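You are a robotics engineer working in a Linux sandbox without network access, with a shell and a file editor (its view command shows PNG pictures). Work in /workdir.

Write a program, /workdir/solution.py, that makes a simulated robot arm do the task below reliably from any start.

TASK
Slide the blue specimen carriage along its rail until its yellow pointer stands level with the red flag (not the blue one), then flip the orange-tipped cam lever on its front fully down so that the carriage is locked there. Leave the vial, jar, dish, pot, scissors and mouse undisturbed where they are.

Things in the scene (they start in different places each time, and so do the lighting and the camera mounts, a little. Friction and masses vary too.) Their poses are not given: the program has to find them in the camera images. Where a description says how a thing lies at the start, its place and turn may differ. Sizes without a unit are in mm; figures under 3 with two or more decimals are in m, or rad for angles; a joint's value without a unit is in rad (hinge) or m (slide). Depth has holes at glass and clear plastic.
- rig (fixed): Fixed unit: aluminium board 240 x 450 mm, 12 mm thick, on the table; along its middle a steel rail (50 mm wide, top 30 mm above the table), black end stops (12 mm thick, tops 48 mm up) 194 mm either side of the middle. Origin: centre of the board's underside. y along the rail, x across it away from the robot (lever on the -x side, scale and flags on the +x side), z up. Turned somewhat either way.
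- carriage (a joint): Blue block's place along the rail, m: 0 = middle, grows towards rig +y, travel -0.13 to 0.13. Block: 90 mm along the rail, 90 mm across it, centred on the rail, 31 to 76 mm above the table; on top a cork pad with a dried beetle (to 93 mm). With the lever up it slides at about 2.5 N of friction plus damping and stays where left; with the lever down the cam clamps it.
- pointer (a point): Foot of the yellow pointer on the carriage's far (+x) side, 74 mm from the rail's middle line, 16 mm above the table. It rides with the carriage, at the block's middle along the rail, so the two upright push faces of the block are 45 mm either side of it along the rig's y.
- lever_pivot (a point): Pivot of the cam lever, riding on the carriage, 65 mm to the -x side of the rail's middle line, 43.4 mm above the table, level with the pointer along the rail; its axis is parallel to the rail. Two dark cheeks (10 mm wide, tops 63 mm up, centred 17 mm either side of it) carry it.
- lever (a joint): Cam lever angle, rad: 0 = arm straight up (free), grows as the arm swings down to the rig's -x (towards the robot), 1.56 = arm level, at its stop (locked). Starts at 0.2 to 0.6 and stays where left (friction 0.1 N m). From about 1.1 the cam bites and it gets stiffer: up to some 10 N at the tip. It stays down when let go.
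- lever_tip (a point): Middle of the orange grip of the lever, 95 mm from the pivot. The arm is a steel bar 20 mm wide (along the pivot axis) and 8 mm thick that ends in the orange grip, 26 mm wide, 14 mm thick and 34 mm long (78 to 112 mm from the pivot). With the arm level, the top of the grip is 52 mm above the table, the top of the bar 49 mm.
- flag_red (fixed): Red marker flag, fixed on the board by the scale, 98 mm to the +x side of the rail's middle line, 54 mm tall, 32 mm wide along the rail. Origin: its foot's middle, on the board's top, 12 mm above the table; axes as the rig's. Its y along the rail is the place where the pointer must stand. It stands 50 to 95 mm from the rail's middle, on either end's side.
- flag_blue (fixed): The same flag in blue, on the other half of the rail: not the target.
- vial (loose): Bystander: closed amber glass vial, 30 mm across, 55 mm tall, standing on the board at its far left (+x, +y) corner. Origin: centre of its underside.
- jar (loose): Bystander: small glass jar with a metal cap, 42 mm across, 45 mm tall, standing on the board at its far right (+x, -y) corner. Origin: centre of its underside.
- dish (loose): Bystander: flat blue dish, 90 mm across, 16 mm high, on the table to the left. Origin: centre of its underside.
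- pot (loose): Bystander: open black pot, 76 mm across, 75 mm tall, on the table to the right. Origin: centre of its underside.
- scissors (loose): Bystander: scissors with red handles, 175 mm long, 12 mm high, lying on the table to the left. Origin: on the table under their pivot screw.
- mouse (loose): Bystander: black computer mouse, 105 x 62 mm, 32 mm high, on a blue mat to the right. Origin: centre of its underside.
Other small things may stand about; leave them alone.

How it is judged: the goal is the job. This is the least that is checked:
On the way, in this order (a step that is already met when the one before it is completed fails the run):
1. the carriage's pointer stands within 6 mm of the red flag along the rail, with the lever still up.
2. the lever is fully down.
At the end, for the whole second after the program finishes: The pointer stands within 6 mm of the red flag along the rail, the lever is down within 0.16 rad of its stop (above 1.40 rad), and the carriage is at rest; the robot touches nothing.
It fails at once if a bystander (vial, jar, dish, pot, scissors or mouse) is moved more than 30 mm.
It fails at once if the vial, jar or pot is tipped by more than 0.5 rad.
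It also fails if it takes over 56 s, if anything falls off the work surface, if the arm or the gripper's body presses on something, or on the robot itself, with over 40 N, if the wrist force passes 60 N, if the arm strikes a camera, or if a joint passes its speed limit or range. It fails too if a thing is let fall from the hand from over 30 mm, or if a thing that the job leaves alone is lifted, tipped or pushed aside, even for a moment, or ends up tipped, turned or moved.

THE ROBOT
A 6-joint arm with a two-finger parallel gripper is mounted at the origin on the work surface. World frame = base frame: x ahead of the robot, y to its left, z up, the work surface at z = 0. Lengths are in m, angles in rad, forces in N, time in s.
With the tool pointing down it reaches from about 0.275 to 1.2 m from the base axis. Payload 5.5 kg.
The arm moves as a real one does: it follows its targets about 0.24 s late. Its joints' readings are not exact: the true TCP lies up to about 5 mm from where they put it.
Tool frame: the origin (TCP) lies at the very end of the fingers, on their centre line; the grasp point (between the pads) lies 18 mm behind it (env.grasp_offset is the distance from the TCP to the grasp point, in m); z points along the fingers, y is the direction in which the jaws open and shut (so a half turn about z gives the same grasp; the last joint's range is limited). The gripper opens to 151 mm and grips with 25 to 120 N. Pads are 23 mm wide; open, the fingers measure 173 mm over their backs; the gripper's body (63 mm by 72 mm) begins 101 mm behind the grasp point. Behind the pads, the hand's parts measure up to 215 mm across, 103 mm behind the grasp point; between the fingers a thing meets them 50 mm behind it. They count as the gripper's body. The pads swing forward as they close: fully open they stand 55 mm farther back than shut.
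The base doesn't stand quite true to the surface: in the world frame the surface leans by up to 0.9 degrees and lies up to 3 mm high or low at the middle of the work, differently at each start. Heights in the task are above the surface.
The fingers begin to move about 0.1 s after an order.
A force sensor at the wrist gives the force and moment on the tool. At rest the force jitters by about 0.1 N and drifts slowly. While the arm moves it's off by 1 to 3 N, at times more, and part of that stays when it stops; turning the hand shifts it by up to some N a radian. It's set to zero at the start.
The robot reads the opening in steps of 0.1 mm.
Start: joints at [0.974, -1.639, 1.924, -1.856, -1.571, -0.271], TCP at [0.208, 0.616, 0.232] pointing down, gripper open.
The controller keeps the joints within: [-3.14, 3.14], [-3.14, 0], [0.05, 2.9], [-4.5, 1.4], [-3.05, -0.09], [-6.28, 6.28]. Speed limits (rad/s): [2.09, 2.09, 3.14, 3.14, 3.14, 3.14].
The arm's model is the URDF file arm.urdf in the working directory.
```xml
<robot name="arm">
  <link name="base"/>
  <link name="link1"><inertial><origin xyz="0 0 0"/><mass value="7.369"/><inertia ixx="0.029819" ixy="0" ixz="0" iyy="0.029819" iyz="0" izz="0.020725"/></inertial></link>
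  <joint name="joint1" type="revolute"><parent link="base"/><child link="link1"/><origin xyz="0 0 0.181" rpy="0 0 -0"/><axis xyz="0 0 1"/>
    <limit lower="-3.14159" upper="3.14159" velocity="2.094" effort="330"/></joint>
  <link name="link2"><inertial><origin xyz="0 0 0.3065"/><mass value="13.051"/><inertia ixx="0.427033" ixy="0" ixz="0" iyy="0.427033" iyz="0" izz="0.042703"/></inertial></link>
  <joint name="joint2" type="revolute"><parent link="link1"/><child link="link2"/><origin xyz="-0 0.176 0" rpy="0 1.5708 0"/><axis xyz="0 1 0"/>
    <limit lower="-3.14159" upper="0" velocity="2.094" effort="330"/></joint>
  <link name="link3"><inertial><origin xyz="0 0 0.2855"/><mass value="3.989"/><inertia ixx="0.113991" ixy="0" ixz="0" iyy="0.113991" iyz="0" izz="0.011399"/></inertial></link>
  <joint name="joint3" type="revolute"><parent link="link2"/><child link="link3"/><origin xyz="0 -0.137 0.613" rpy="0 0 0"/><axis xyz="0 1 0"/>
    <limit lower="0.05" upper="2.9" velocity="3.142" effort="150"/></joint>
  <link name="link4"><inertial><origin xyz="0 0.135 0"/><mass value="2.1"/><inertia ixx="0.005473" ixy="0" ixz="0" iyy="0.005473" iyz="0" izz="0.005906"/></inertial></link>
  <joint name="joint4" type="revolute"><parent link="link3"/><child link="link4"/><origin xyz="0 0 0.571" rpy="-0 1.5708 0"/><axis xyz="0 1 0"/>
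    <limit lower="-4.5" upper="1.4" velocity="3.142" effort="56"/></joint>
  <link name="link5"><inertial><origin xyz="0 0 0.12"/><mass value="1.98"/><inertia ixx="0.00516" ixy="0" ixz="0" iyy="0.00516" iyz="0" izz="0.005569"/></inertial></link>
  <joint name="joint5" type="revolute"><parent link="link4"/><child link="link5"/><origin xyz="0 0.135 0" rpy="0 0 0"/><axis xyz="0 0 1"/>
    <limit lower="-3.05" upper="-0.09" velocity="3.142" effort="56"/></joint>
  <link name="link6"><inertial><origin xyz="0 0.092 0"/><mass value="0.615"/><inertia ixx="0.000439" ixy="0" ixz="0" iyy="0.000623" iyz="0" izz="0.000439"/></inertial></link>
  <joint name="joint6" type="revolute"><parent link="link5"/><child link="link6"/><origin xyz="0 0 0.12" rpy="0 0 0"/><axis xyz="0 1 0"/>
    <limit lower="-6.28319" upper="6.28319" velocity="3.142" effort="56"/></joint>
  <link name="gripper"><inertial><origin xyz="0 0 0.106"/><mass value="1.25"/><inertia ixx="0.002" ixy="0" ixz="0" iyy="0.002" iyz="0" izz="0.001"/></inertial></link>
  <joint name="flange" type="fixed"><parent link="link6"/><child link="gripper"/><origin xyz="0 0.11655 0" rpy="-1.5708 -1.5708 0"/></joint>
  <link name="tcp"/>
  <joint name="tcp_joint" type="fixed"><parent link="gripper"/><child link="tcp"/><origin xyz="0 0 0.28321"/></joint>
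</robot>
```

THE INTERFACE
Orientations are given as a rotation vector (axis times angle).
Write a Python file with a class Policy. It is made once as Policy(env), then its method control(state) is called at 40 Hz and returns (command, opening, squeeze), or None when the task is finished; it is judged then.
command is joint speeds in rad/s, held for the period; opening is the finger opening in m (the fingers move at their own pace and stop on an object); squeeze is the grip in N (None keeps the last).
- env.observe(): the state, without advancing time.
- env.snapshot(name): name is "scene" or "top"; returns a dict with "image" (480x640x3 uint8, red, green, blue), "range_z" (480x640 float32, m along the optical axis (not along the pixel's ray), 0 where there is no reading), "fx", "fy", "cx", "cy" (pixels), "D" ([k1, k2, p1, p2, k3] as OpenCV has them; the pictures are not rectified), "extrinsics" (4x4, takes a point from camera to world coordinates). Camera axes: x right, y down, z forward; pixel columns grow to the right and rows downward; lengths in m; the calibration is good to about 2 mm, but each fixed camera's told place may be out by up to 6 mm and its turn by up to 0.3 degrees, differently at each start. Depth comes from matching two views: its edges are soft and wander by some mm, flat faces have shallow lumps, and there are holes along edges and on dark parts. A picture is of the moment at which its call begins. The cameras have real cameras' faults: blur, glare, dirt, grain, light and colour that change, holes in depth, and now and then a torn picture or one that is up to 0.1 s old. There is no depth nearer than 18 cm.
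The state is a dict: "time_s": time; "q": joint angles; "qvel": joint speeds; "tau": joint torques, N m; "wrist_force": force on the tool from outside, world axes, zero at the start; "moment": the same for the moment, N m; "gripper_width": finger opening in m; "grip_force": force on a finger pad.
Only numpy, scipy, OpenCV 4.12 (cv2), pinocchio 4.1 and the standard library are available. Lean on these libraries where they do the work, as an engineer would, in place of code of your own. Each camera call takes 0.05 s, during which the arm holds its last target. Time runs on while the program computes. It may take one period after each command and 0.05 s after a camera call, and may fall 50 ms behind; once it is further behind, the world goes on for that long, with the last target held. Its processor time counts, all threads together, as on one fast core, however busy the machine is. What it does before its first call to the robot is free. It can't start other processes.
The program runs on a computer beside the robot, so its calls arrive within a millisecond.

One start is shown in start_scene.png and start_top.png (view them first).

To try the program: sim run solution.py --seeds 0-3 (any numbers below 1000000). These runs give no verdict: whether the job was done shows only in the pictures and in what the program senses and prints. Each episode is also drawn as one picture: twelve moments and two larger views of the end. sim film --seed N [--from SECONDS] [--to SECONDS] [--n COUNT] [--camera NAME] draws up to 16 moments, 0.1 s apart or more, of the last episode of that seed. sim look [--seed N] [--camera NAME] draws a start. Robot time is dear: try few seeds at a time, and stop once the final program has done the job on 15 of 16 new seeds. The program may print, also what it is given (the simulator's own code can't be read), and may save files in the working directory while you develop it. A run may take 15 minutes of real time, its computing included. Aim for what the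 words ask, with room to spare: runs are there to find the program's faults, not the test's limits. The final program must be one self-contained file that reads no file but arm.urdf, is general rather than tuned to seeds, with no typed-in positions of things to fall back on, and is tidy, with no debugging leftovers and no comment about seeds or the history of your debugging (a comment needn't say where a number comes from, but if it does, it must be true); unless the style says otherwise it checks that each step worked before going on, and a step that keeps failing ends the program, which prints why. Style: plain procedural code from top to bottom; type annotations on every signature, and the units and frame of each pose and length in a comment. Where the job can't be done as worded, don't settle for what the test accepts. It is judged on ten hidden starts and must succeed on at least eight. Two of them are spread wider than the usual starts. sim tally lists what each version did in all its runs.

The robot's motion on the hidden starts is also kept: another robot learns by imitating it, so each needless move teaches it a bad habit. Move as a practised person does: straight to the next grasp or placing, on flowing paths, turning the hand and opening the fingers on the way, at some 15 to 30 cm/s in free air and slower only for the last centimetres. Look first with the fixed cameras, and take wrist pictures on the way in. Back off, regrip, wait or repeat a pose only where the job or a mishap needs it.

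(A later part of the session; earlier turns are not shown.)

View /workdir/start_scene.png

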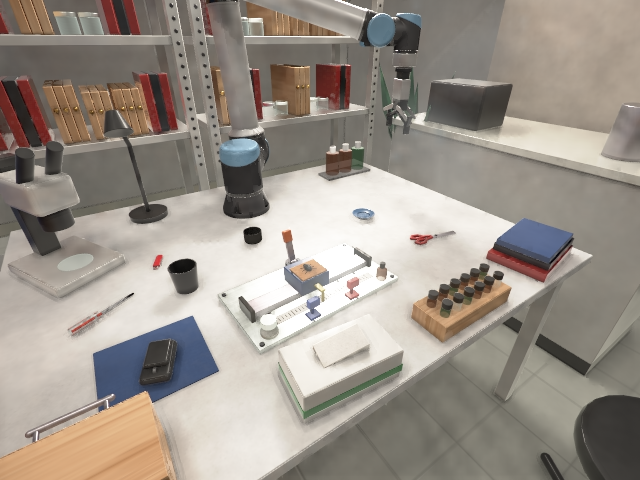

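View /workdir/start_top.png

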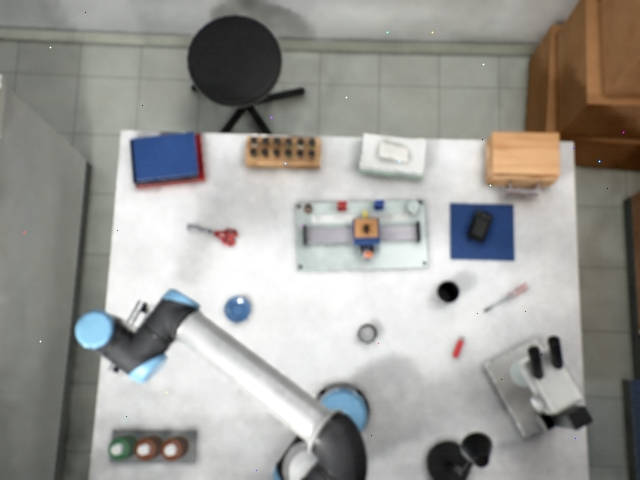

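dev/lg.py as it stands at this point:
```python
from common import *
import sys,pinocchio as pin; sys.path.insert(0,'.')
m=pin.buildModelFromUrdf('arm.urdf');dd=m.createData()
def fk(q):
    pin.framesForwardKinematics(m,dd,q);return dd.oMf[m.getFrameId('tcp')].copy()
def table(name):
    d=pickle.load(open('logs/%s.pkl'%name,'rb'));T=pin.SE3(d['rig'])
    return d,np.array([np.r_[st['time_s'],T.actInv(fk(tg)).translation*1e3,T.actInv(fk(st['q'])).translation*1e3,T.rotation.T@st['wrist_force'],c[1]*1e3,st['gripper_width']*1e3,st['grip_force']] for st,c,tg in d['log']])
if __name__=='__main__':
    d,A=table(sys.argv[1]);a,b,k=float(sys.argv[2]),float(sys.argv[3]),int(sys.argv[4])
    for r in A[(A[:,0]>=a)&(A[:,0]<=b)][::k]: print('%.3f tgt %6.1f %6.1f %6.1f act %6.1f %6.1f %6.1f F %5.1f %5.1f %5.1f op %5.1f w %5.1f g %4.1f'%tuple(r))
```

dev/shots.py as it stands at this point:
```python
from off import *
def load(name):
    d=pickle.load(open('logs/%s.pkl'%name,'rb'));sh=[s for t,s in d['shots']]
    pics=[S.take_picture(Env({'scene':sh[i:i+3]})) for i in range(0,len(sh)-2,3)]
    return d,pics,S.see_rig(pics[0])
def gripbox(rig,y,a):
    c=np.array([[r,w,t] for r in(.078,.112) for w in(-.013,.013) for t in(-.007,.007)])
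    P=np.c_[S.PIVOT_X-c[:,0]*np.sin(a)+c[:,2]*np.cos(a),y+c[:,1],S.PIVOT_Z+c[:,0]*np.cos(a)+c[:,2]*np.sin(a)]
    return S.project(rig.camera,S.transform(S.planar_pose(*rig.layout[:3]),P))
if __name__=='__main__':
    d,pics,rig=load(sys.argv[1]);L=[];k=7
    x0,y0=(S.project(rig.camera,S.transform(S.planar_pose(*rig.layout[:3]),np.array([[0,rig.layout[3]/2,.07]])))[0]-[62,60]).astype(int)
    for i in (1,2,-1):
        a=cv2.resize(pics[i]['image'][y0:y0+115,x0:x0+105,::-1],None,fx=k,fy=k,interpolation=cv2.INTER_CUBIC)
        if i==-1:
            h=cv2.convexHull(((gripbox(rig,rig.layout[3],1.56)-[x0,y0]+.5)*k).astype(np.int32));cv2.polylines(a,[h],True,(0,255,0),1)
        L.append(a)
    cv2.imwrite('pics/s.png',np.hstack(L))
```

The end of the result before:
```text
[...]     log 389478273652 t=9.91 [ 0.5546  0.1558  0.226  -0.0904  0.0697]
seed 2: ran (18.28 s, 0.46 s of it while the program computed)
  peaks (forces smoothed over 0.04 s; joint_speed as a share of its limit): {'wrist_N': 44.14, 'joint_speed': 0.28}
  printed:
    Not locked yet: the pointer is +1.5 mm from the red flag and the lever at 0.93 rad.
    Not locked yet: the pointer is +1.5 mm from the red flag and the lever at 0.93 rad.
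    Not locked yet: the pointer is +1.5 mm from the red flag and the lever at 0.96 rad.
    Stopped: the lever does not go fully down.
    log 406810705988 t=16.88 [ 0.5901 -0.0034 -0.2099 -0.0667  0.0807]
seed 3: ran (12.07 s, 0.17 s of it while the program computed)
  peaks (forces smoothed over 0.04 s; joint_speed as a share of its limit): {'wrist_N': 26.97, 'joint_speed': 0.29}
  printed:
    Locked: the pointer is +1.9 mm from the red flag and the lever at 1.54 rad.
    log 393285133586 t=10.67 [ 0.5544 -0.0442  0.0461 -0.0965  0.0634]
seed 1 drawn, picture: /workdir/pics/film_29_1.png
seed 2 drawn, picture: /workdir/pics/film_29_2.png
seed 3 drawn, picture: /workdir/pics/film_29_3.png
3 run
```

```bash
cd /workdir; python3 dev/lg.py 406810705988 3.3 12 3; cat > dev/seq.py <<'E'
from shots import *
from lg import table
for n in sys.argv[1:]:
    d,pics,rig=load(n);_,A=table(n);ts=[t for t,s in d['shots']][::3]
    print(n,rig.layout, 'plane',S.transform(rig.table,np.r_[rig.layout[:2],0])[2]*1e3)
    for t,p in zip(ts[1:],pics[1:]):
        r=A[np.argmin(abs(A[:,0]-t))]
        print('  t %.2f tgt %.1f act %.1f seen %.1f flag %.1f'%(t,r[2],r[5],S.see_carriage(p,rig,r[5]/1e3)*1e3,rig.layout[3]*1e3))
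E
python3 dev/seq.py 149021416167 389478273652 406810705988 393285133586;python3 dev/shots.py 406810705988
```

View /workdir/pics/s.png

```text
3.308 tgt  -38.9   41.0  146.0 act  -86.6   93.5  154.8 F   0.9  -2.1   0.5 op 135.0 w 135.1 g  0.0
3.383 tgt  -26.3   27.8  142.5 act  -72.3   78.4  152.4 F  -1.0  -0.7   0.8 op 135.0 w 135.1 g  0.0
3.458 tgt  -15.8   16.7  137.8 act  -58.3   63.6  149.9 F  -0.5  -0.1   0.6 op 135.0 w 135.1 g  0.0
3.533 tgt   -8.1    8.6  131.3 act  -44.9   49.4  146.9 F   2.0   0.5   0.9 op 135.0 w 135.1 g  0.0
3.608 tgt   -3.4    3.6  122.9 act  -32.8   36.4  143.2 F  -0.2  -1.6   0.6 op 135.0 w 135.1 g  0.0
3.683 tgt   -1.0    1.0  113.2 act  -22.5   25.3  138.3 F   0.1  -3.3   1.7 op 135.0 w 135.1 g  0.0
3.758 tgt   -0.1    0.1  102.5 act  -14.5   16.5  132.0 F  -0.4  -0.7   0.8 op 135.0 w 135.1 g  0.0
3.833 tgt   -0.0   -0.0   91.3 act   -8.7   10.2  124.3 F  -0.5  -0.9   1.5 op 135.0 w 135.1 g  0.0
3.908 tgt   -0.0   -0.0   80.0 act   -4.9    5.9  115.4 F  -0.4   0.2   1.6 op 135.0 w 135.1 g  0.0
3.983 tgt   -0.0   -0.0   69.1 act   -2.6    3.4  105.5 F   0.7   0.6  -0.1 op 135.0 w 135.1 g  0.0
4.058 tgt   -0.0   -0.0   58.9 act   -1.3    1.9   94.9 F   1.2  -0.4  -1.4 op 135.0 w 135.1 g  0.0
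4.133 tgt   -0.0   -0.0   50.3 act   -0.5    1.0   84.3 F  -0.9  -1.3  -0.1 op 135.0 w 135.1 g  0.0
4.208 tgt   -0.0   -0.0   43.6 act   -0.1    0.5   73.9 F  -0.9   0.1   0.1 op 135.0 w 135.1 g  0.0
4.283 tgt   -0.0   -0.0   39.4 act    0.0    0.3   64.2 F   0.3   0.5  -0.1 op 135.0 w 135.1 g  0.0
4.358 tgt   -0.0   -0.0   37.1 act    0.1    0.1   55.8 F  -1.3  -1.0  -1.0 op 135.0 w 135.1 g  0.0
4.433 tgt   -0.0   -0.0   36.2 act    0.0    0.1   49.1 F  -0.7  -0.5  -0.6 op 135.0 w 135.1 g  0.0
4.508 tgt   -0.0   -0.0   36.0 act   -0.1    0.1   44.1 F  -1.7  -0.2   0.3 op 135.0 w 135.1 g  0.0
4.583 tgt   -0.0   -0.0   36.0 act   -0.1    0.0   40.8 F  -0.6  -0.3  -0.1 op  91.0 w 135.1 g  0.0
4.658 tgt   -0.0   -0.0   36.0 act   -0.1    0.0   38.7 F  -0.1  -0.5  -0.3 op  91.0 w 132.4 g  0.0
4.733 tgt   -0.0   -0.0   36.0 act   -0.1    0.0   37.5 F   0.3  -0.4   0.1 op  91.0 w 121.0 g  0.0
4.808 tgt   -0.0   -0.0   36.0 act   -0.0    0.0   36.8 F   0.0   0.0  -0.9 op  91.0 w 108.8 g  0.0
4.883 tgt   -0.0   -0.0   36.0 act   -0.0    0.0   36.4 F   0.1  -0.5  -0.2 op  91.0 w  96.7 g  0.0
5.108 tgt   -0.0   -0.2   36.0 act    0.0   -0.1   36.1 F  -0.3  -1.5   0.8 op  91.0 w  91.0 g  0.5
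5.183 tgt   -0.0   -1.6   36.0 act    0.1   -0.1   36.1 F  -0.4  -1.3   0.7 op  91.0 w  91.0 g  0.4
5.258 tgt   -0.0   -5.6   36.0 act    0.1   -0.3   36.1 F  -0.1  -0.1   0.1 op  91.0 w  91.0 g  0.0
5.333 tgt   -0.0  -12.9   36.0 act    0.0   -0.9   36.0 F  -0.0   4.1  -0.1 op  91.0 w  91.0 g  1.8
5.408 tgt    0.0  -22.7   36.0 act    0.0   -2.9   36.0 F  -0.6   4.2  -0.1 op  91.0 w  91.0 g  1.6
5.483 tgt    0.0  -33.7   36.0 act    0.1   -7.0   36.0 F  -0.5   4.4  -0.1 op  91.0 w  91.0 g  1.8
5.558 tgt    0.0  -44.8   36.0 act    0.1  -13.3   36.0 F  -1.6   4.8   1.2 op  91.0 w  91.0 g  1.9
5.633 tgt    0.0  -54.5   36.0 act    0.2  -21.5   36.1 F  -1.2   4.3   1.8 op  91.0 w  91.0 g  2.0
5.708 tgt    0.0  -61.7   36.0 act    0.3  -30.8   36.1 F   0.1   3.6   2.9 op  91.0 w  91.0 g  2.0
5.783 tgt    0.0  -65.5   36.0 act    0.3  -40.2   36.1 F  -1.5   3.3   4.0 op  91.0 w  91.0 g  1.9
5.858 tgt   -0.0  -66.9   36.0 act    0.4  -48.6   36.1 F  -1.3   1.0   3.5 op  91.0 w  91.0 g  1.8
5.933 tgt   -0.0  -67.0   36.0 act    0.4  -55.3   36.2 F  -0.8   0.7   2.3 op  91.0 w  91.0 g  1.6
6.008 tgt   -0.0  -67.0   36.0 act    0.4  -60.0   36.2 F  -0.0   1.8   2.3 op  91.0 w  91.0 g  1.4
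6.083 tgt   -0.0  -67.0   36.0 act    0.4  -63.0   36.2 F   0.2   1.8   2.1 op  91.0 w  91.0 g  1.4
6.158 tgt   -0.0  -67.0   36.0 act    0.4  -64.7   36.2 F   1.3   2.3   1.7 op  91.0 w  91.0 g  1.3
6.233 tgt   -0.0  -67.0   36.0 act    0.4  -65.7   36.2 F   1.7   1.9   1.4 op  91.0 w  91.0 g  1.3
6.308 tgt   -0.0  -67.0   36.1 act    0.4  -66.2   36.2 F   1.8   2.1   1.1 op 102.0 w  91.0 g  1.3
6.533 tgt   -0.0  -67.0   37.5 act    0.4  -66.8   36.2 F   2.3   1.9   1.0 op 102.0 w  91.0 g  1.3
6.608 tgt   -0.0  -67.0   42.4 act    0.1  -66.9   36.2 F  -0.6  -0.8  -0.6 op 102.0 w  97.4 g  0.0
6.683 tgt   -0.0  -67.0   51.3 act   -0.1  -67.0   36.9 F  -0.5  -0.4  -1.2 op 102.0 w 101.9 g  0.0
6.758 tgt   -0.0  -67.0   62.2 act   -0.2  -67.0   39.4 F   0.5  -0.1  -1.0 op 102.0 w 102.1 g  0.0
6.833 tgt   -0.0  -67.0   73.5 act   -0.2  -67.0   44.3 F   0.3  -0.3  -0.5 op 102.0 w 102.1 g  0.0
6.908 tgt   -0.4  -67.0   84.7 act   -0.1  -67.0   51.5 F  -1.2  -0.4   0.3 op 102.0 w 102.1 g  0.0
6.983 tgt   -2.0  -67.0   95.6 act    0.0  -67.1   60.3 F   0.5  -0.9   0.3 op   0.0 w 102.1 g  0.0
7.058 tgt   -5.3  -67.0  106.1 act   -0.1  -67.1   70.2 F  -0.0  -0.3  -0.4 op   0.0 w 102.1 g  0.0
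7.133 tgt   -9.9  -67.0  116.0 act   -0.8  -67.1   80.5 F   1.6  -0.1  -0.1 op   0.0 w  95.6 g  0.0
7.208 tgt  -15.2  -67.0  124.1 act   -2.5  -67.1   91.0 F   0.5  -0.0   0.1 op   0.0 w  83.7 g  0.0
7.283 tgt  -21.4  -67.0  129.3 act   -5.3  -67.2  101.2 F  -0.1  -1.2   1.4 op   0.0 w  71.7 g  0.0
7.358 tgt  -28.3  -67.0  132.4 act   -9.2  -67.2  110.5 F  -0.5   0.1   0.8 op   0.0 w  59.7 g  0.0
7.433 tgt  -35.4  -67.0  134.7 act  -14.0  -67.2  118.3 F   0.1  -1.4   0.9 op   0.0 w  47.7 g  0.0
7.508 tgt  -42.6  -67.0  136.7 act  -19.8  -67.2  124.2 F   0.9  -0.4  -0.4 op   0.0 w  35.8 g  0.0
7.583 tgt  -49.9  -67.0  138.0 act  -26.1  -67.2  128.8 F   0.5  -0.8   1.2 op   0.0 w  23.7 g  0.0
7.658 tgt  -57.3  -67.0  138.2 act  -32.8  -67.2  132.2 F   0.8  -0.6   0.4 op   0.0 w  11.7 g  0.0
7.733 tgt  -64.8  -67.0  137.6 act  -39.8  -67.1  134.7 F  -0.7  -0.6  -0.4 op   0.0 w   0.7 g  0.0
7.808 tgt  -72.1  -67.0  136.5 act  -47.0  -67.1  136.2 F  -1.2  -1.2   0.6 op   0.0 w   0.0 g  0.0
7.883 tgt  -79.4  -67.0  134.7 act  -54.3  -67.1  136.9 F  -0.8  -1.7   0.6 op   0.0 w   0.0 g  0.0
7.958 tgt  -86.5  -67.0  132.4 act  -61.7  -67.1  136.8 F  -1.0  -0.7   0.7 op   0.0 w   0.0 g  0.0
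8.033 tgt  -93.4  -67.0  129.5 act  -68.9  -67.1  136.1 F  -0.9  -0.1   0.6 op   0.0 w   0.0 g  0.0
8.108 tgt -100.1  -67.0  126.1 act  -76.2  -67.1  134.6 F   0.8  -0.2   1.7 op   0.0 w   0.0 g  0.0
8.183 tgt -106.4  -67.0  122.2 act  -83.2  -67.1  132.6 F  -0.3  -1.2   0.9 op   0.0 w  -0.0 g  0.0
8.258 tgt -112.5  -67.0  117.8 act  -90.2  -67.1  130.0 F  -0.4  -0.2  -0.4 op   0.0 w  -0.0 g  0.0
8.333 tgt -118.1  -67.0  112.9 act  -96.7  -67.1  126.9 F   1.2  -0.5   0.5 op   0.0 w   0.0 g  0.6
8.408 tgt -123.4  -67.0  107.6 act -103.1  -67.2  123.3 F   1.8  -0.7  -0.1 op   0.0 w   0.0 g  0.6
8.483 tgt -128.2  -67.0  101.9 act -109.2  -67.2  119.1 F   2.2  -1.5   0.1 op   0.0 w   0.0 g  0.6
8.558 tgt -132.6  -67.0   95.8 act -114.9  -67.2  114.5 F   1.4  -1.0  -0.5 op   0.0 w   0.0 g  0.6
8.633 tgt -136.5  -67.0   89.5 act -120.2  -67.2  109.4 F   1.7  -1.5  -0.1 op   0.0 w   0.0 g  0.6
8.708 tgt -139.9  -67.0   82.8 act -125.2  -67.2  103.9 F   1.5  -1.2  -0.6 op   0.0 w   0.0 g  0.6
8.783 tgt -142.8  -67.0   75.9 act -129.7  -67.2   98.0 F   0.9  -1.6   0.4 op   0.0 w   0.0 g  0.5
8.858 tgt -145.4  -67.0   69.3 act -133.7  -67.2   91.8 F   1.0  -1.8   1.4 op   0.0 w   0.0 g  1.0
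8.933 tgt -147.3  -67.0   64.1 act -137.0  -67.3   85.5 F   1.6  -1.0   3.1 op   0.0 w   0.0 g  2.1
9.008 tgt -148.2  -67.0   61.2 act -139.9  -67.3   79.3 F   2.9  -1.4   4.4 op   0.0 w   0.0 g  2.7
9.083 tgt -148.4  -67.0   60.0 act -142.1  -67.4   73.7 F   7.6  -1.6   3.8 op   0.0 w   0.0 g  3.0
9.158 tgt -148.4  -67.0   59.2 act -143.9  -67.4   69.2 F   7.3  -2.0   4.0 op   0.0 w   0.0 g  3.2
9.233 tgt -148.4  -67.0   58.5 act -145.2  -67.4   65.8 F   7.2  -0.6   4.7 op   0.0 w   0.0 g  3.2
9.308 tgt -148.4  -67.0   57.7 act -145.9  -67.4   63.5 F   7.0  -1.0   5.6 op   0.0 w   0.0 g  3.2
9.383 tgt -148.4  -67.0   57.0 act -146.4  -67.4   61.8 F   6.4  -1.1   6.1 op   0.0 w   0.0 g  3.2
9.458 tgt -148.4  -67.0   56.2 act -146.6  -67.4   60.5 F   7.0  -0.9   6.4 op   0.0 w   0.0 g  3.2
9.533 tgt -148.4  -67.0   55.5 act -146.7  -67.4   59.5 F   6.6  -1.4   6.0 op   0.0 w   0.0 g  3.2
9.608 tgt -148.4  -67.0   54.7 act -146.8  -67.4   58.6 F   6.1  -1.3   6.2 op   0.0 w   0.0 g  3.2
9.683 tgt -148.4  -67.0   54.0 act -146.9  -67.4   57.7 F   6.1  -1.2   6.4 op   0.0 w   0.0 g  3.2
9.758 tgt -148.4  -67.0   53.2 act -147.0  -67.4   56.9 F   5.1  -1.4   6.3 op   0.0 w   0.0 g  3.2
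9.833 tgt -148.4  -67.0   52.5 act -147.0  -67.4   56.1 F   4.9  -1.2   6.3 op   0.0 w   0.0 g  3.2
9.908 tgt -148.4  -67.0   52.4 act -147.0  -67.4   55.4 F  -0.6  -1.1  16.1 op   0.0 w   0.0 g  8.1
9.983 tgt -148.2  -67.1   59.5 act -147.0  -67.5   54.9 F  -7.0   0.1  26.1 op   0.0 w   0.0 g 13.3
10.058 tgt -147.9  -67.2   70.7 act -147.1  -67.5   55.0 F  -0.7   0.1  17.4 op   0.0 w   0.0 g  8.8
10.133 tgt -147.6  -67.3   82.0 act -147.9  -67.2   56.8 F  -0.6  -1.0  -1.6 op   0.0 w   0.0 g  0.0
10.208 tgt -147.4  -67.3   93.2 act -148.3  -67.1   62.0 F  -0.8  -0.8  -0.9 op   0.0 w   0.0 g  0.0
10.283 tgt -147.1  -67.4  103.1 act -147.9  -67.2   69.9 F  -0.1  -0.9  -0.7 op   0.0 w   0.0 g  0.0
10.358 tgt -147.0  -67.4  105.4 act -147.5  -67.3   79.3 F  -0.0  -1.4   0.2 op   0.0 w  -0.0 g  0.0
10.433 tgt -147.0  -67.4  105.4 act -147.0  -67.4   88.4 F  -0.8  -0.8   1.2 op   0.0 w   0.0 g  0.0
10.508 tgt -147.0  -67.4  105.4 act -146.8  -67.5   95.3 F  -0.3  -0.2   1.0 op   0.0 w   0.0 g  0.0
10.733 tgt -147.0  -67.4  106.1 act -146.9  -67.5  103.6 F  -0.4  -0.2  -0.0 op   0.0 w   0.0 g  0.0
10.808 tgt -147.0  -67.4  109.7 act -147.0  -67.5  104.4 F  -0.3  -0.3  -0.1 op   0.0 w   0.0 g  0.0
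10.883 tgt -147.0  -67.3  117.3 act -147.1  -67.4  105.3 F  -0.8  -1.0  -0.4 op   0.0 w   0.0 g  0.0
10.958 tgt -145.5  -67.2  126.3 act -147.2  -67.4  107.4 F  -0.1  -0.8  -0.4 op   0.0 w   0.0 g  0.0
11.033 tgt -140.6  -67.1  132.7 act -147.1  -67.3  111.5 F  -0.9  -0.5  -0.6 op   0.0 w   0.0 g  0.0
11.108 tgt -131.8  -67.0  135.0 act -146.1  -67.2  117.2 F  -2.5  -0.4   0.5 op   0.0 w   0.0 g  0.0
11.183 tgt -122.0  -67.0  134.6 act -143.4  -67.2  123.2 F  -1.2  -0.7   0.3 op   0.0 w   0.0 g  0.0
11.258 tgt -115.0  -67.0  131.7 act -138.5  -67.2  127.9 F  -0.7  -0.2   0.4 op   0.0 w   0.0 g  0.0
11.333 tgt -112.5  -67.0  126.3 act -131.9  -67.2  130.8 F  -1.6  -1.2  -0.1 op   0.0 w   0.0 g  0.0
11.408 tgt -113.8  -67.0  119.9 act -125.3  -67.2  131.2 F   0.5  -0.8   1.5 op   0.0 w   0.0 g  0.0
11.483 tgt -117.6  -67.0  114.1 act -120.3  -67.2  129.4 F   0.3  -0.3   0.6 op   0.0 w   0.0 g  0.0
11.558 tgt -122.5  -67.0  108.7 act -117.7  -67.2  125.7 F   0.6  -0.5   0.3 op   0.0 w   0.0 g  0.0
11.633 tgt -127.4  -67.0  103.1 act -117.6  -67.2  121.0 F   0.0  -0.1  -0.4 op   0.0 w   0.0 g  0.0
11.708 tgt -131.9  -67.0   97.1 act -119.4  -67.1  116.0 F  -0.0   0.0   0.3 op   0.0 w   0.0 g  0.0
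11.783 tgt -135.8  -67.0   90.7 act -122.6  -67.1  110.6 F  -0.1  -0.5   1.0 op   0.0 w   0.0 g  0.0
11.858 tgt -139.3  -67.0   84.1 act -126.2  -67.1  105.0 F   0.0  -0.9   0.3 op   0.0 w  -0.0 g  0.0
11.933 tgt -142.2  -67.0   77.2 act -130.1  -67.1   99.1 F  -0.1  -0.3   1.2 op   0.0 w   0.0 g  0.0
149021416167 [ 0.5899  0.0596 -0.2473 -0.0638  0.081 ] plane 12.471365119314145
  t 4.53 tgt -0.0 act 0.2 seen -4.7 flag -63.8
  t 6.08 tgt -59.1 act -58.9 seen -62.3 flag -63.8
  t 7.25 tgt -60.6 act -60.5 seen -64.2 flag -63.8
  t 13.07 tgt -60.6 act -60.6 seen -64.3 flag -63.8
  t 13.22 tgt -60.6 act -60.6 seen -64.1 flag -63.8
389478273652 [ 0.5546  0.1558  0.226  -0.0904  0.0697] plane 0.7178411221491053
  t 4.08 tgt -0.0 act 0.2 seen -10.1 flag -90.4
  t 5.53 tgt -80.8 act -79.8 seen -88.1 flag -90.4
  t 9.76 tgt -81.4 act -81.5 seen -88.1 flag -90.4
406810705988 [ 0.5901 -0.0034 -0.2099 -0.0667  0.0807] plane -0.6706988949800337
  t 4.93 tgt -0.0 act 0.0 seen -0.2 flag -66.7
  t 6.31 tgt -67.0 act -66.2 seen -64.7 flag -66.7
  t 10.53 tgt -67.4 act -67.5 seen -65.2 flag -66.7
  t 13.61 tgt -67.1 act -67.3 seen -65.2 flag -66.7
  t 16.73 tgt -67.2 act -67.3 seen -65.2 flag -66.7
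393285133586 [ 0.5544 -0.0442  0.0461 -0.0965  0.0634] plane -6.8519960735023595
  t 4.69 tgt -0.0 act -0.1 seen -0.3 flag -96.5
  t 6.32 tgt -96.7 act -95.9 seen -94.5 flag -96.5
  t 10.52 tgt -97.4 act -97.6 seen -94.7 flag -96.5
```

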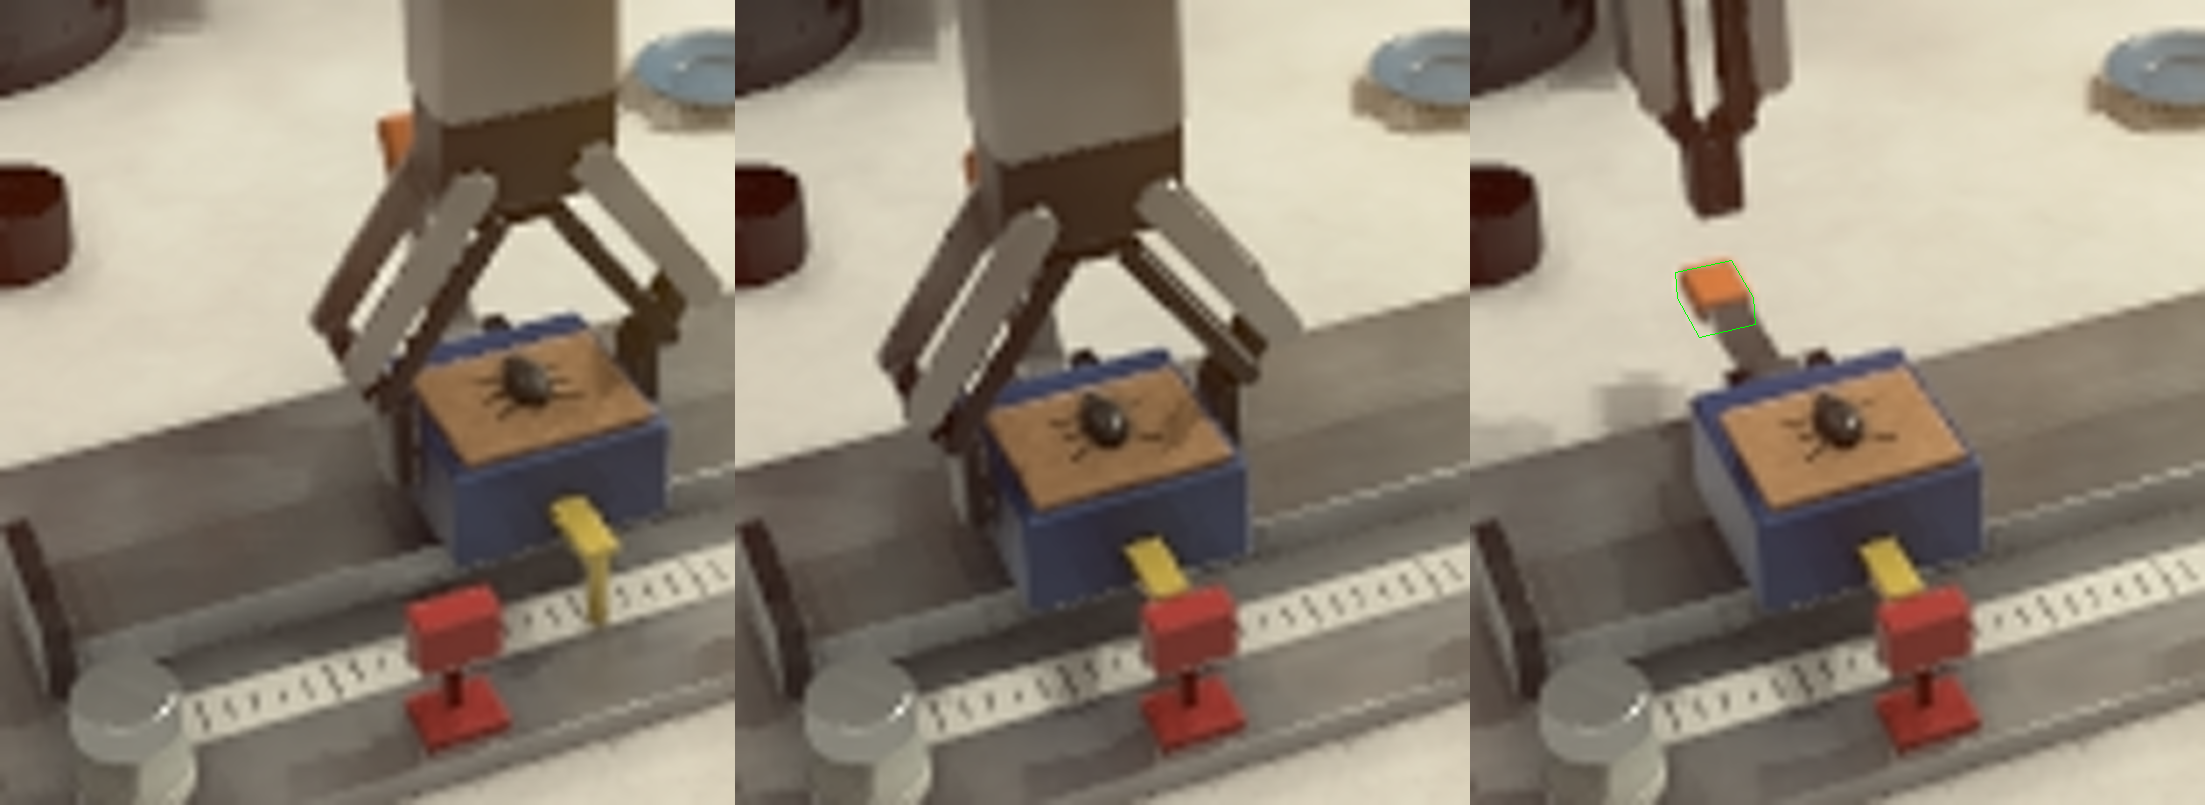

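```bash
cd /workdir; cat > dev/chk.py <<'E'
from shots import *
from scipy.optimize import least_squares
def topcheck(d,rig):
    """pointer minus red flag along the rail (mm), top camera, centroids only"""
    p=dict(d['top'][0]);p['image']=np.mean([s['image'] for s in d['top']],0).astype(np.uint8)
    cam,tab,h=S.find_table(p);pose=S.planar_pose(*rig.layout[:3]);f=rig.layout[3]
    r,g,b=cv2.split(cv2.GaussianBlur(p['image']/cam.white,(0,0),.7))
    X,Y=np.mgrid[-.06:.15:.001,-.07:.07:.001]
    def at(m,z): return S.sample(cam,m,S.transform(pose,np.dstack([X,Y+f,X*0+z])))
    def cen(m,ok):
        m=m*ok;i=np.unravel_index(m.argmax(),m.shape);w=(m-.5*m.max()).clip(0)*(np.hypot(X-X[i],Y-Y[i])<.028);return np.array([(w*X).sum(),(w*Y).sum()])/w.sum()
    R=cen(at(np.minimum(r-g,r-2*g+b),.048),X>.06)
    yel=at(np.minimum(g-b,2*g-r-b),.052);Yc=cen(yel,(abs(X-(R[0]-.036))<.008)&(abs(Y-R[1])<.025))
    im=S.sample(cam,p['image'],S.transform(pose,np.dstack([X,Y+f,X*0+.05])))[::-1,::-1,::-1]
    return (Yc[1]-R[1])*1e3,im
if __name__=='__main__':
  L=[]
  for n in sys.argv[1:]:
    d,pics,rig=load(n);out=[]
    for p,y0 in ((pics[0],0),(pics[-1],rig.layout[3])):
      for B in (S.CARRIAGE_FRONT,S.CARRIAGE,S.CARRIAGE[2:4],S.CARRIAGE[:1]):
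        y=S.fit_boxes(rig.camera,p,np.array([y0]),lambda y:S.rig_faces(rig.camera,rig.layout,y[0]),lambda y:S.box_faces(rig.camera,rig.layout,[(B,y[0])]))[0]
        out.append((y-y0)*1e3)
    t,im=topcheck(d,rig);L.append(cv2.resize(im,None,fx=2,fy=2))
    print(n,np.round(out,1),'top %.1f'%t)
  cv2.imwrite('pics/s.png',grid(L,min(6,len(L))))
E
python3 dev/chk.py 149021416167 389478273652 406810705988 393285133586; python3 dev/lg.py 389478273652 3.7 6.2 2
```

View /workdir/pics/s.png

```text
149021416167 [ 0.   0.1 -0.3 -0.1 -0.3 -0.1 -0.5 -0.6] top -0.3
389478273652 [-0.1  0.  -0.3  0.5  2.4  1.6  0.8  3.1] top 5.1
406810705988 [-0.3  0.  -0.3 -0.1  1.5  1.6  1.3  1.7] top 2.2
393285133586 [-0.7  0.   0.4 -0.6  1.9  2.2  2.   1.9] top 1.6
3.708 tgt    0.0   -0.0   36.0 act   -0.1    0.0   41.2 F  -0.9   0.3  -0.9 op  91.0 w 135.1 g  0.0
3.758 tgt    0.0   -0.0   36.0 act   -0.1    0.0   39.6 F  -0.6   0.4  -1.0 op  91.0 w 135.1 g  0.0
3.808 tgt    0.0   -0.0   36.0 act   -0.1    0.0   38.4 F  -0.9   0.4  -1.0 op  91.0 w 132.4 g  0.0
3.858 tgt    0.0   -0.0   36.0 act   -0.1    0.0   37.7 F  -1.0   0.5  -0.7 op  91.0 w 125.0 g  0.0
3.908 tgt    0.0   -0.0   36.0 act   -0.0    0.0   37.1 F  -1.4   0.4  -0.4 op  91.0 w 116.9 g  0.0
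3.958 tgt    0.0   -0.0   36.0 act   -0.0    0.1   36.7 F  -1.0  12.1   3.8 op  91.0 w 108.8 g  2.4
4.008 tgt    0.0   -0.0   36.0 act    0.1    0.2   36.6 F  -0.6   6.5   2.1 op  91.0 w 100.7 g  1.1
4.058 tgt    0.0   -0.0   36.0 act    0.2    0.3   36.5 F  -0.2   6.4   2.3 op  91.0 w  92.7 g  1.2
4.258 tgt    0.0   -0.2   36.0 act    0.2    0.2   36.2 F  -1.1   2.7   2.3 op  91.0 w  91.1 g  1.2
4.308 tgt    0.0   -0.9   36.0 act    0.2    0.2   36.2 F  -1.1   2.8   2.5 op  91.0 w  91.1 g  1.3
4.358 tgt    0.0   -2.6   36.0 act    0.2    0.2   36.2 F  -1.0   3.2   2.5 op  91.0 w  91.1 g  1.3
4.408 tgt    0.0   -5.6   36.0 act    0.2    0.0   36.2 F  -1.4   3.2   2.9 op  91.0 w  91.1 g  1.3
4.458 tgt    0.0  -10.1   36.0 act    0.2   -0.4   36.2 F  -1.4   3.3   2.9 op  91.0 w  91.1 g  1.4
4.508 tgt    0.0  -15.9   36.0 act    0.2   -1.3   36.2 F  -1.2   3.8   2.9 op  91.0 w  91.1 g  1.5
4.558 tgt    0.0  -22.7   36.0 act    0.2   -2.9   36.2 F  -0.9   4.1   3.5 op  91.0 w  91.1 g  1.6
4.608 tgt    0.0  -30.0   36.0 act    0.2   -5.4   36.2 F  -1.1   4.2   4.1 op  91.0 w  91.1 g  1.7
4.658 tgt    0.0  -37.5   36.0 act    0.2   -8.9   36.2 F  -1.1   4.0   3.3 op  91.0 w  91.1 g  1.8
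4.708 tgt    0.0  -45.0   36.0 act    0.2  -13.3   36.1 F  -1.5   3.2   3.2 op  91.0 w  91.1 g  1.9
4.758 tgt    0.0  -52.5   36.0 act    0.2  -18.6   36.1 F  -2.0   3.9   3.8 op  91.0 w  91.1 g  2.0
4.808 tgt    0.0  -59.7   36.0 act    0.2  -24.5   36.1 F  -2.5   4.8   4.2 op  91.0 w  91.1 g  2.0
4.858 tgt    0.0  -66.3   36.0 act    0.2  -30.9   36.1 F  -2.1   5.2   3.8 op  91.0 w  91.1 g  2.1
4.908 tgt    0.0  -71.8   36.0 act    0.3  -37.6   36.0 F  -3.1   4.3   3.2 op  91.0 w  91.1 g  2.1
4.958 tgt    0.0  -76.0   36.0 act    0.3  -44.4   36.0 F  -4.3   3.4   3.4 op  91.0 w  91.1 g  2.1
5.008 tgt    0.0  -78.6   36.0 act    0.3  -51.0   36.0 F  -3.4   4.0   4.0 op  91.0 w  91.1 g  2.0
5.058 tgt    0.0  -80.1   36.0 act    0.3  -57.3   36.0 F  -3.9   3.9   3.2 op  91.0 w  91.1 g  1.9
5.108 tgt    0.0  -80.7   36.0 act    0.2  -62.8   36.0 F  -2.3   3.3   3.3 op  91.0 w  91.1 g  1.8
5.158 tgt    0.0  -80.8   36.0 act    0.2  -67.5   36.0 F  -2.7   2.0   3.3 op  91.0 w  91.1 g  1.7
5.208 tgt    0.0  -80.8   36.0 act    0.2  -71.2   36.0 F  -1.6   2.9   2.6 op  91.0 w  91.1 g  1.6
5.258 tgt    0.0  -80.8   36.0 act    0.2  -74.0   36.1 F  -1.5   3.4   1.3 op  91.0 w  91.1 g  1.5
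5.308 tgt    0.0  -80.8   36.0 act    0.2  -76.1   36.1 F  -1.6   2.8   2.2 op  91.0 w  91.1 g  1.4
5.358 tgt    0.0  -80.8   36.0 act    0.2  -77.5   36.1 F  -1.0   2.2   1.9 op  91.0 w  91.1 g  1.4
5.408 tgt    0.0  -80.8   36.0 act    0.2  -78.5   36.1 F  -1.0   2.4   1.5 op  91.0 w  91.0 g  1.3
5.458 tgt    0.0  -80.8   36.0 act    0.2  -79.2   36.1 F  -0.6   2.5   1.6 op  91.0 w  91.0 g  1.3
5.508 tgt    0.0  -80.8   36.0 act    0.2  -79.6   36.1 F  -0.4   2.6   1.6 op  91.0 w  91.0 g  1.3
5.708 tgt   -0.0  -80.8   36.3 act    0.2  -80.4   36.1 F  -0.4   2.8   1.1 op 102.0 w  91.0 g  1.3
5.758 tgt   -0.0  -80.8   37.5 act    0.2  -80.5   36.1 F  -0.4   2.9   1.2 op 102.0 w  91.0 g  1.3
5.808 tgt   -0.0  -80.8   40.3 act    0.1  -80.6   36.1 F  -1.5   0.0  -0.0 op 102.0 w  93.6 g  0.0
5.858 tgt   -0.0  -80.8   45.0 act   -0.0  -80.7   36.3 F  -1.2   0.1  -0.1 op 102.0 w 100.9 g  0.0
5.908 tgt   -0.0  -80.8   51.3 act   -0.1  -80.7   36.9 F  -1.4   0.8  -0.8 op 102.0 w 101.9 g  0.0
5.958 tgt   -0.0  -80.8   58.5 act   -0.2  -80.7   38.3 F  -1.7   0.4  -1.2 op 102.0 w 102.1 g  0.0
6.008 tgt   -0.0  -80.8   66.0 act   -0.2  -80.7   40.7 F  -1.4   0.3  -0.7 op 102.0 w 102.1 g  0.0
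6.058 tgt   -0.0  -80.8   73.5 act   -0.2  -80.7   44.3 F  -0.7  -0.4  -0.0 op 102.0 w 102.1 g  0.0
6.108 tgt   -0.2  -80.8   81.0 act   -0.1  -80.7   48.9 F  -1.1   1.3  -0.9 op 102.0 w 102.1 g  0.0
6.158 tgt   -0.8  -80.8   88.3 act   -0.0  -80.8   54.3 F  -0.2   0.5  -1.1 op 102.0 w 102.1 g  0.0
```

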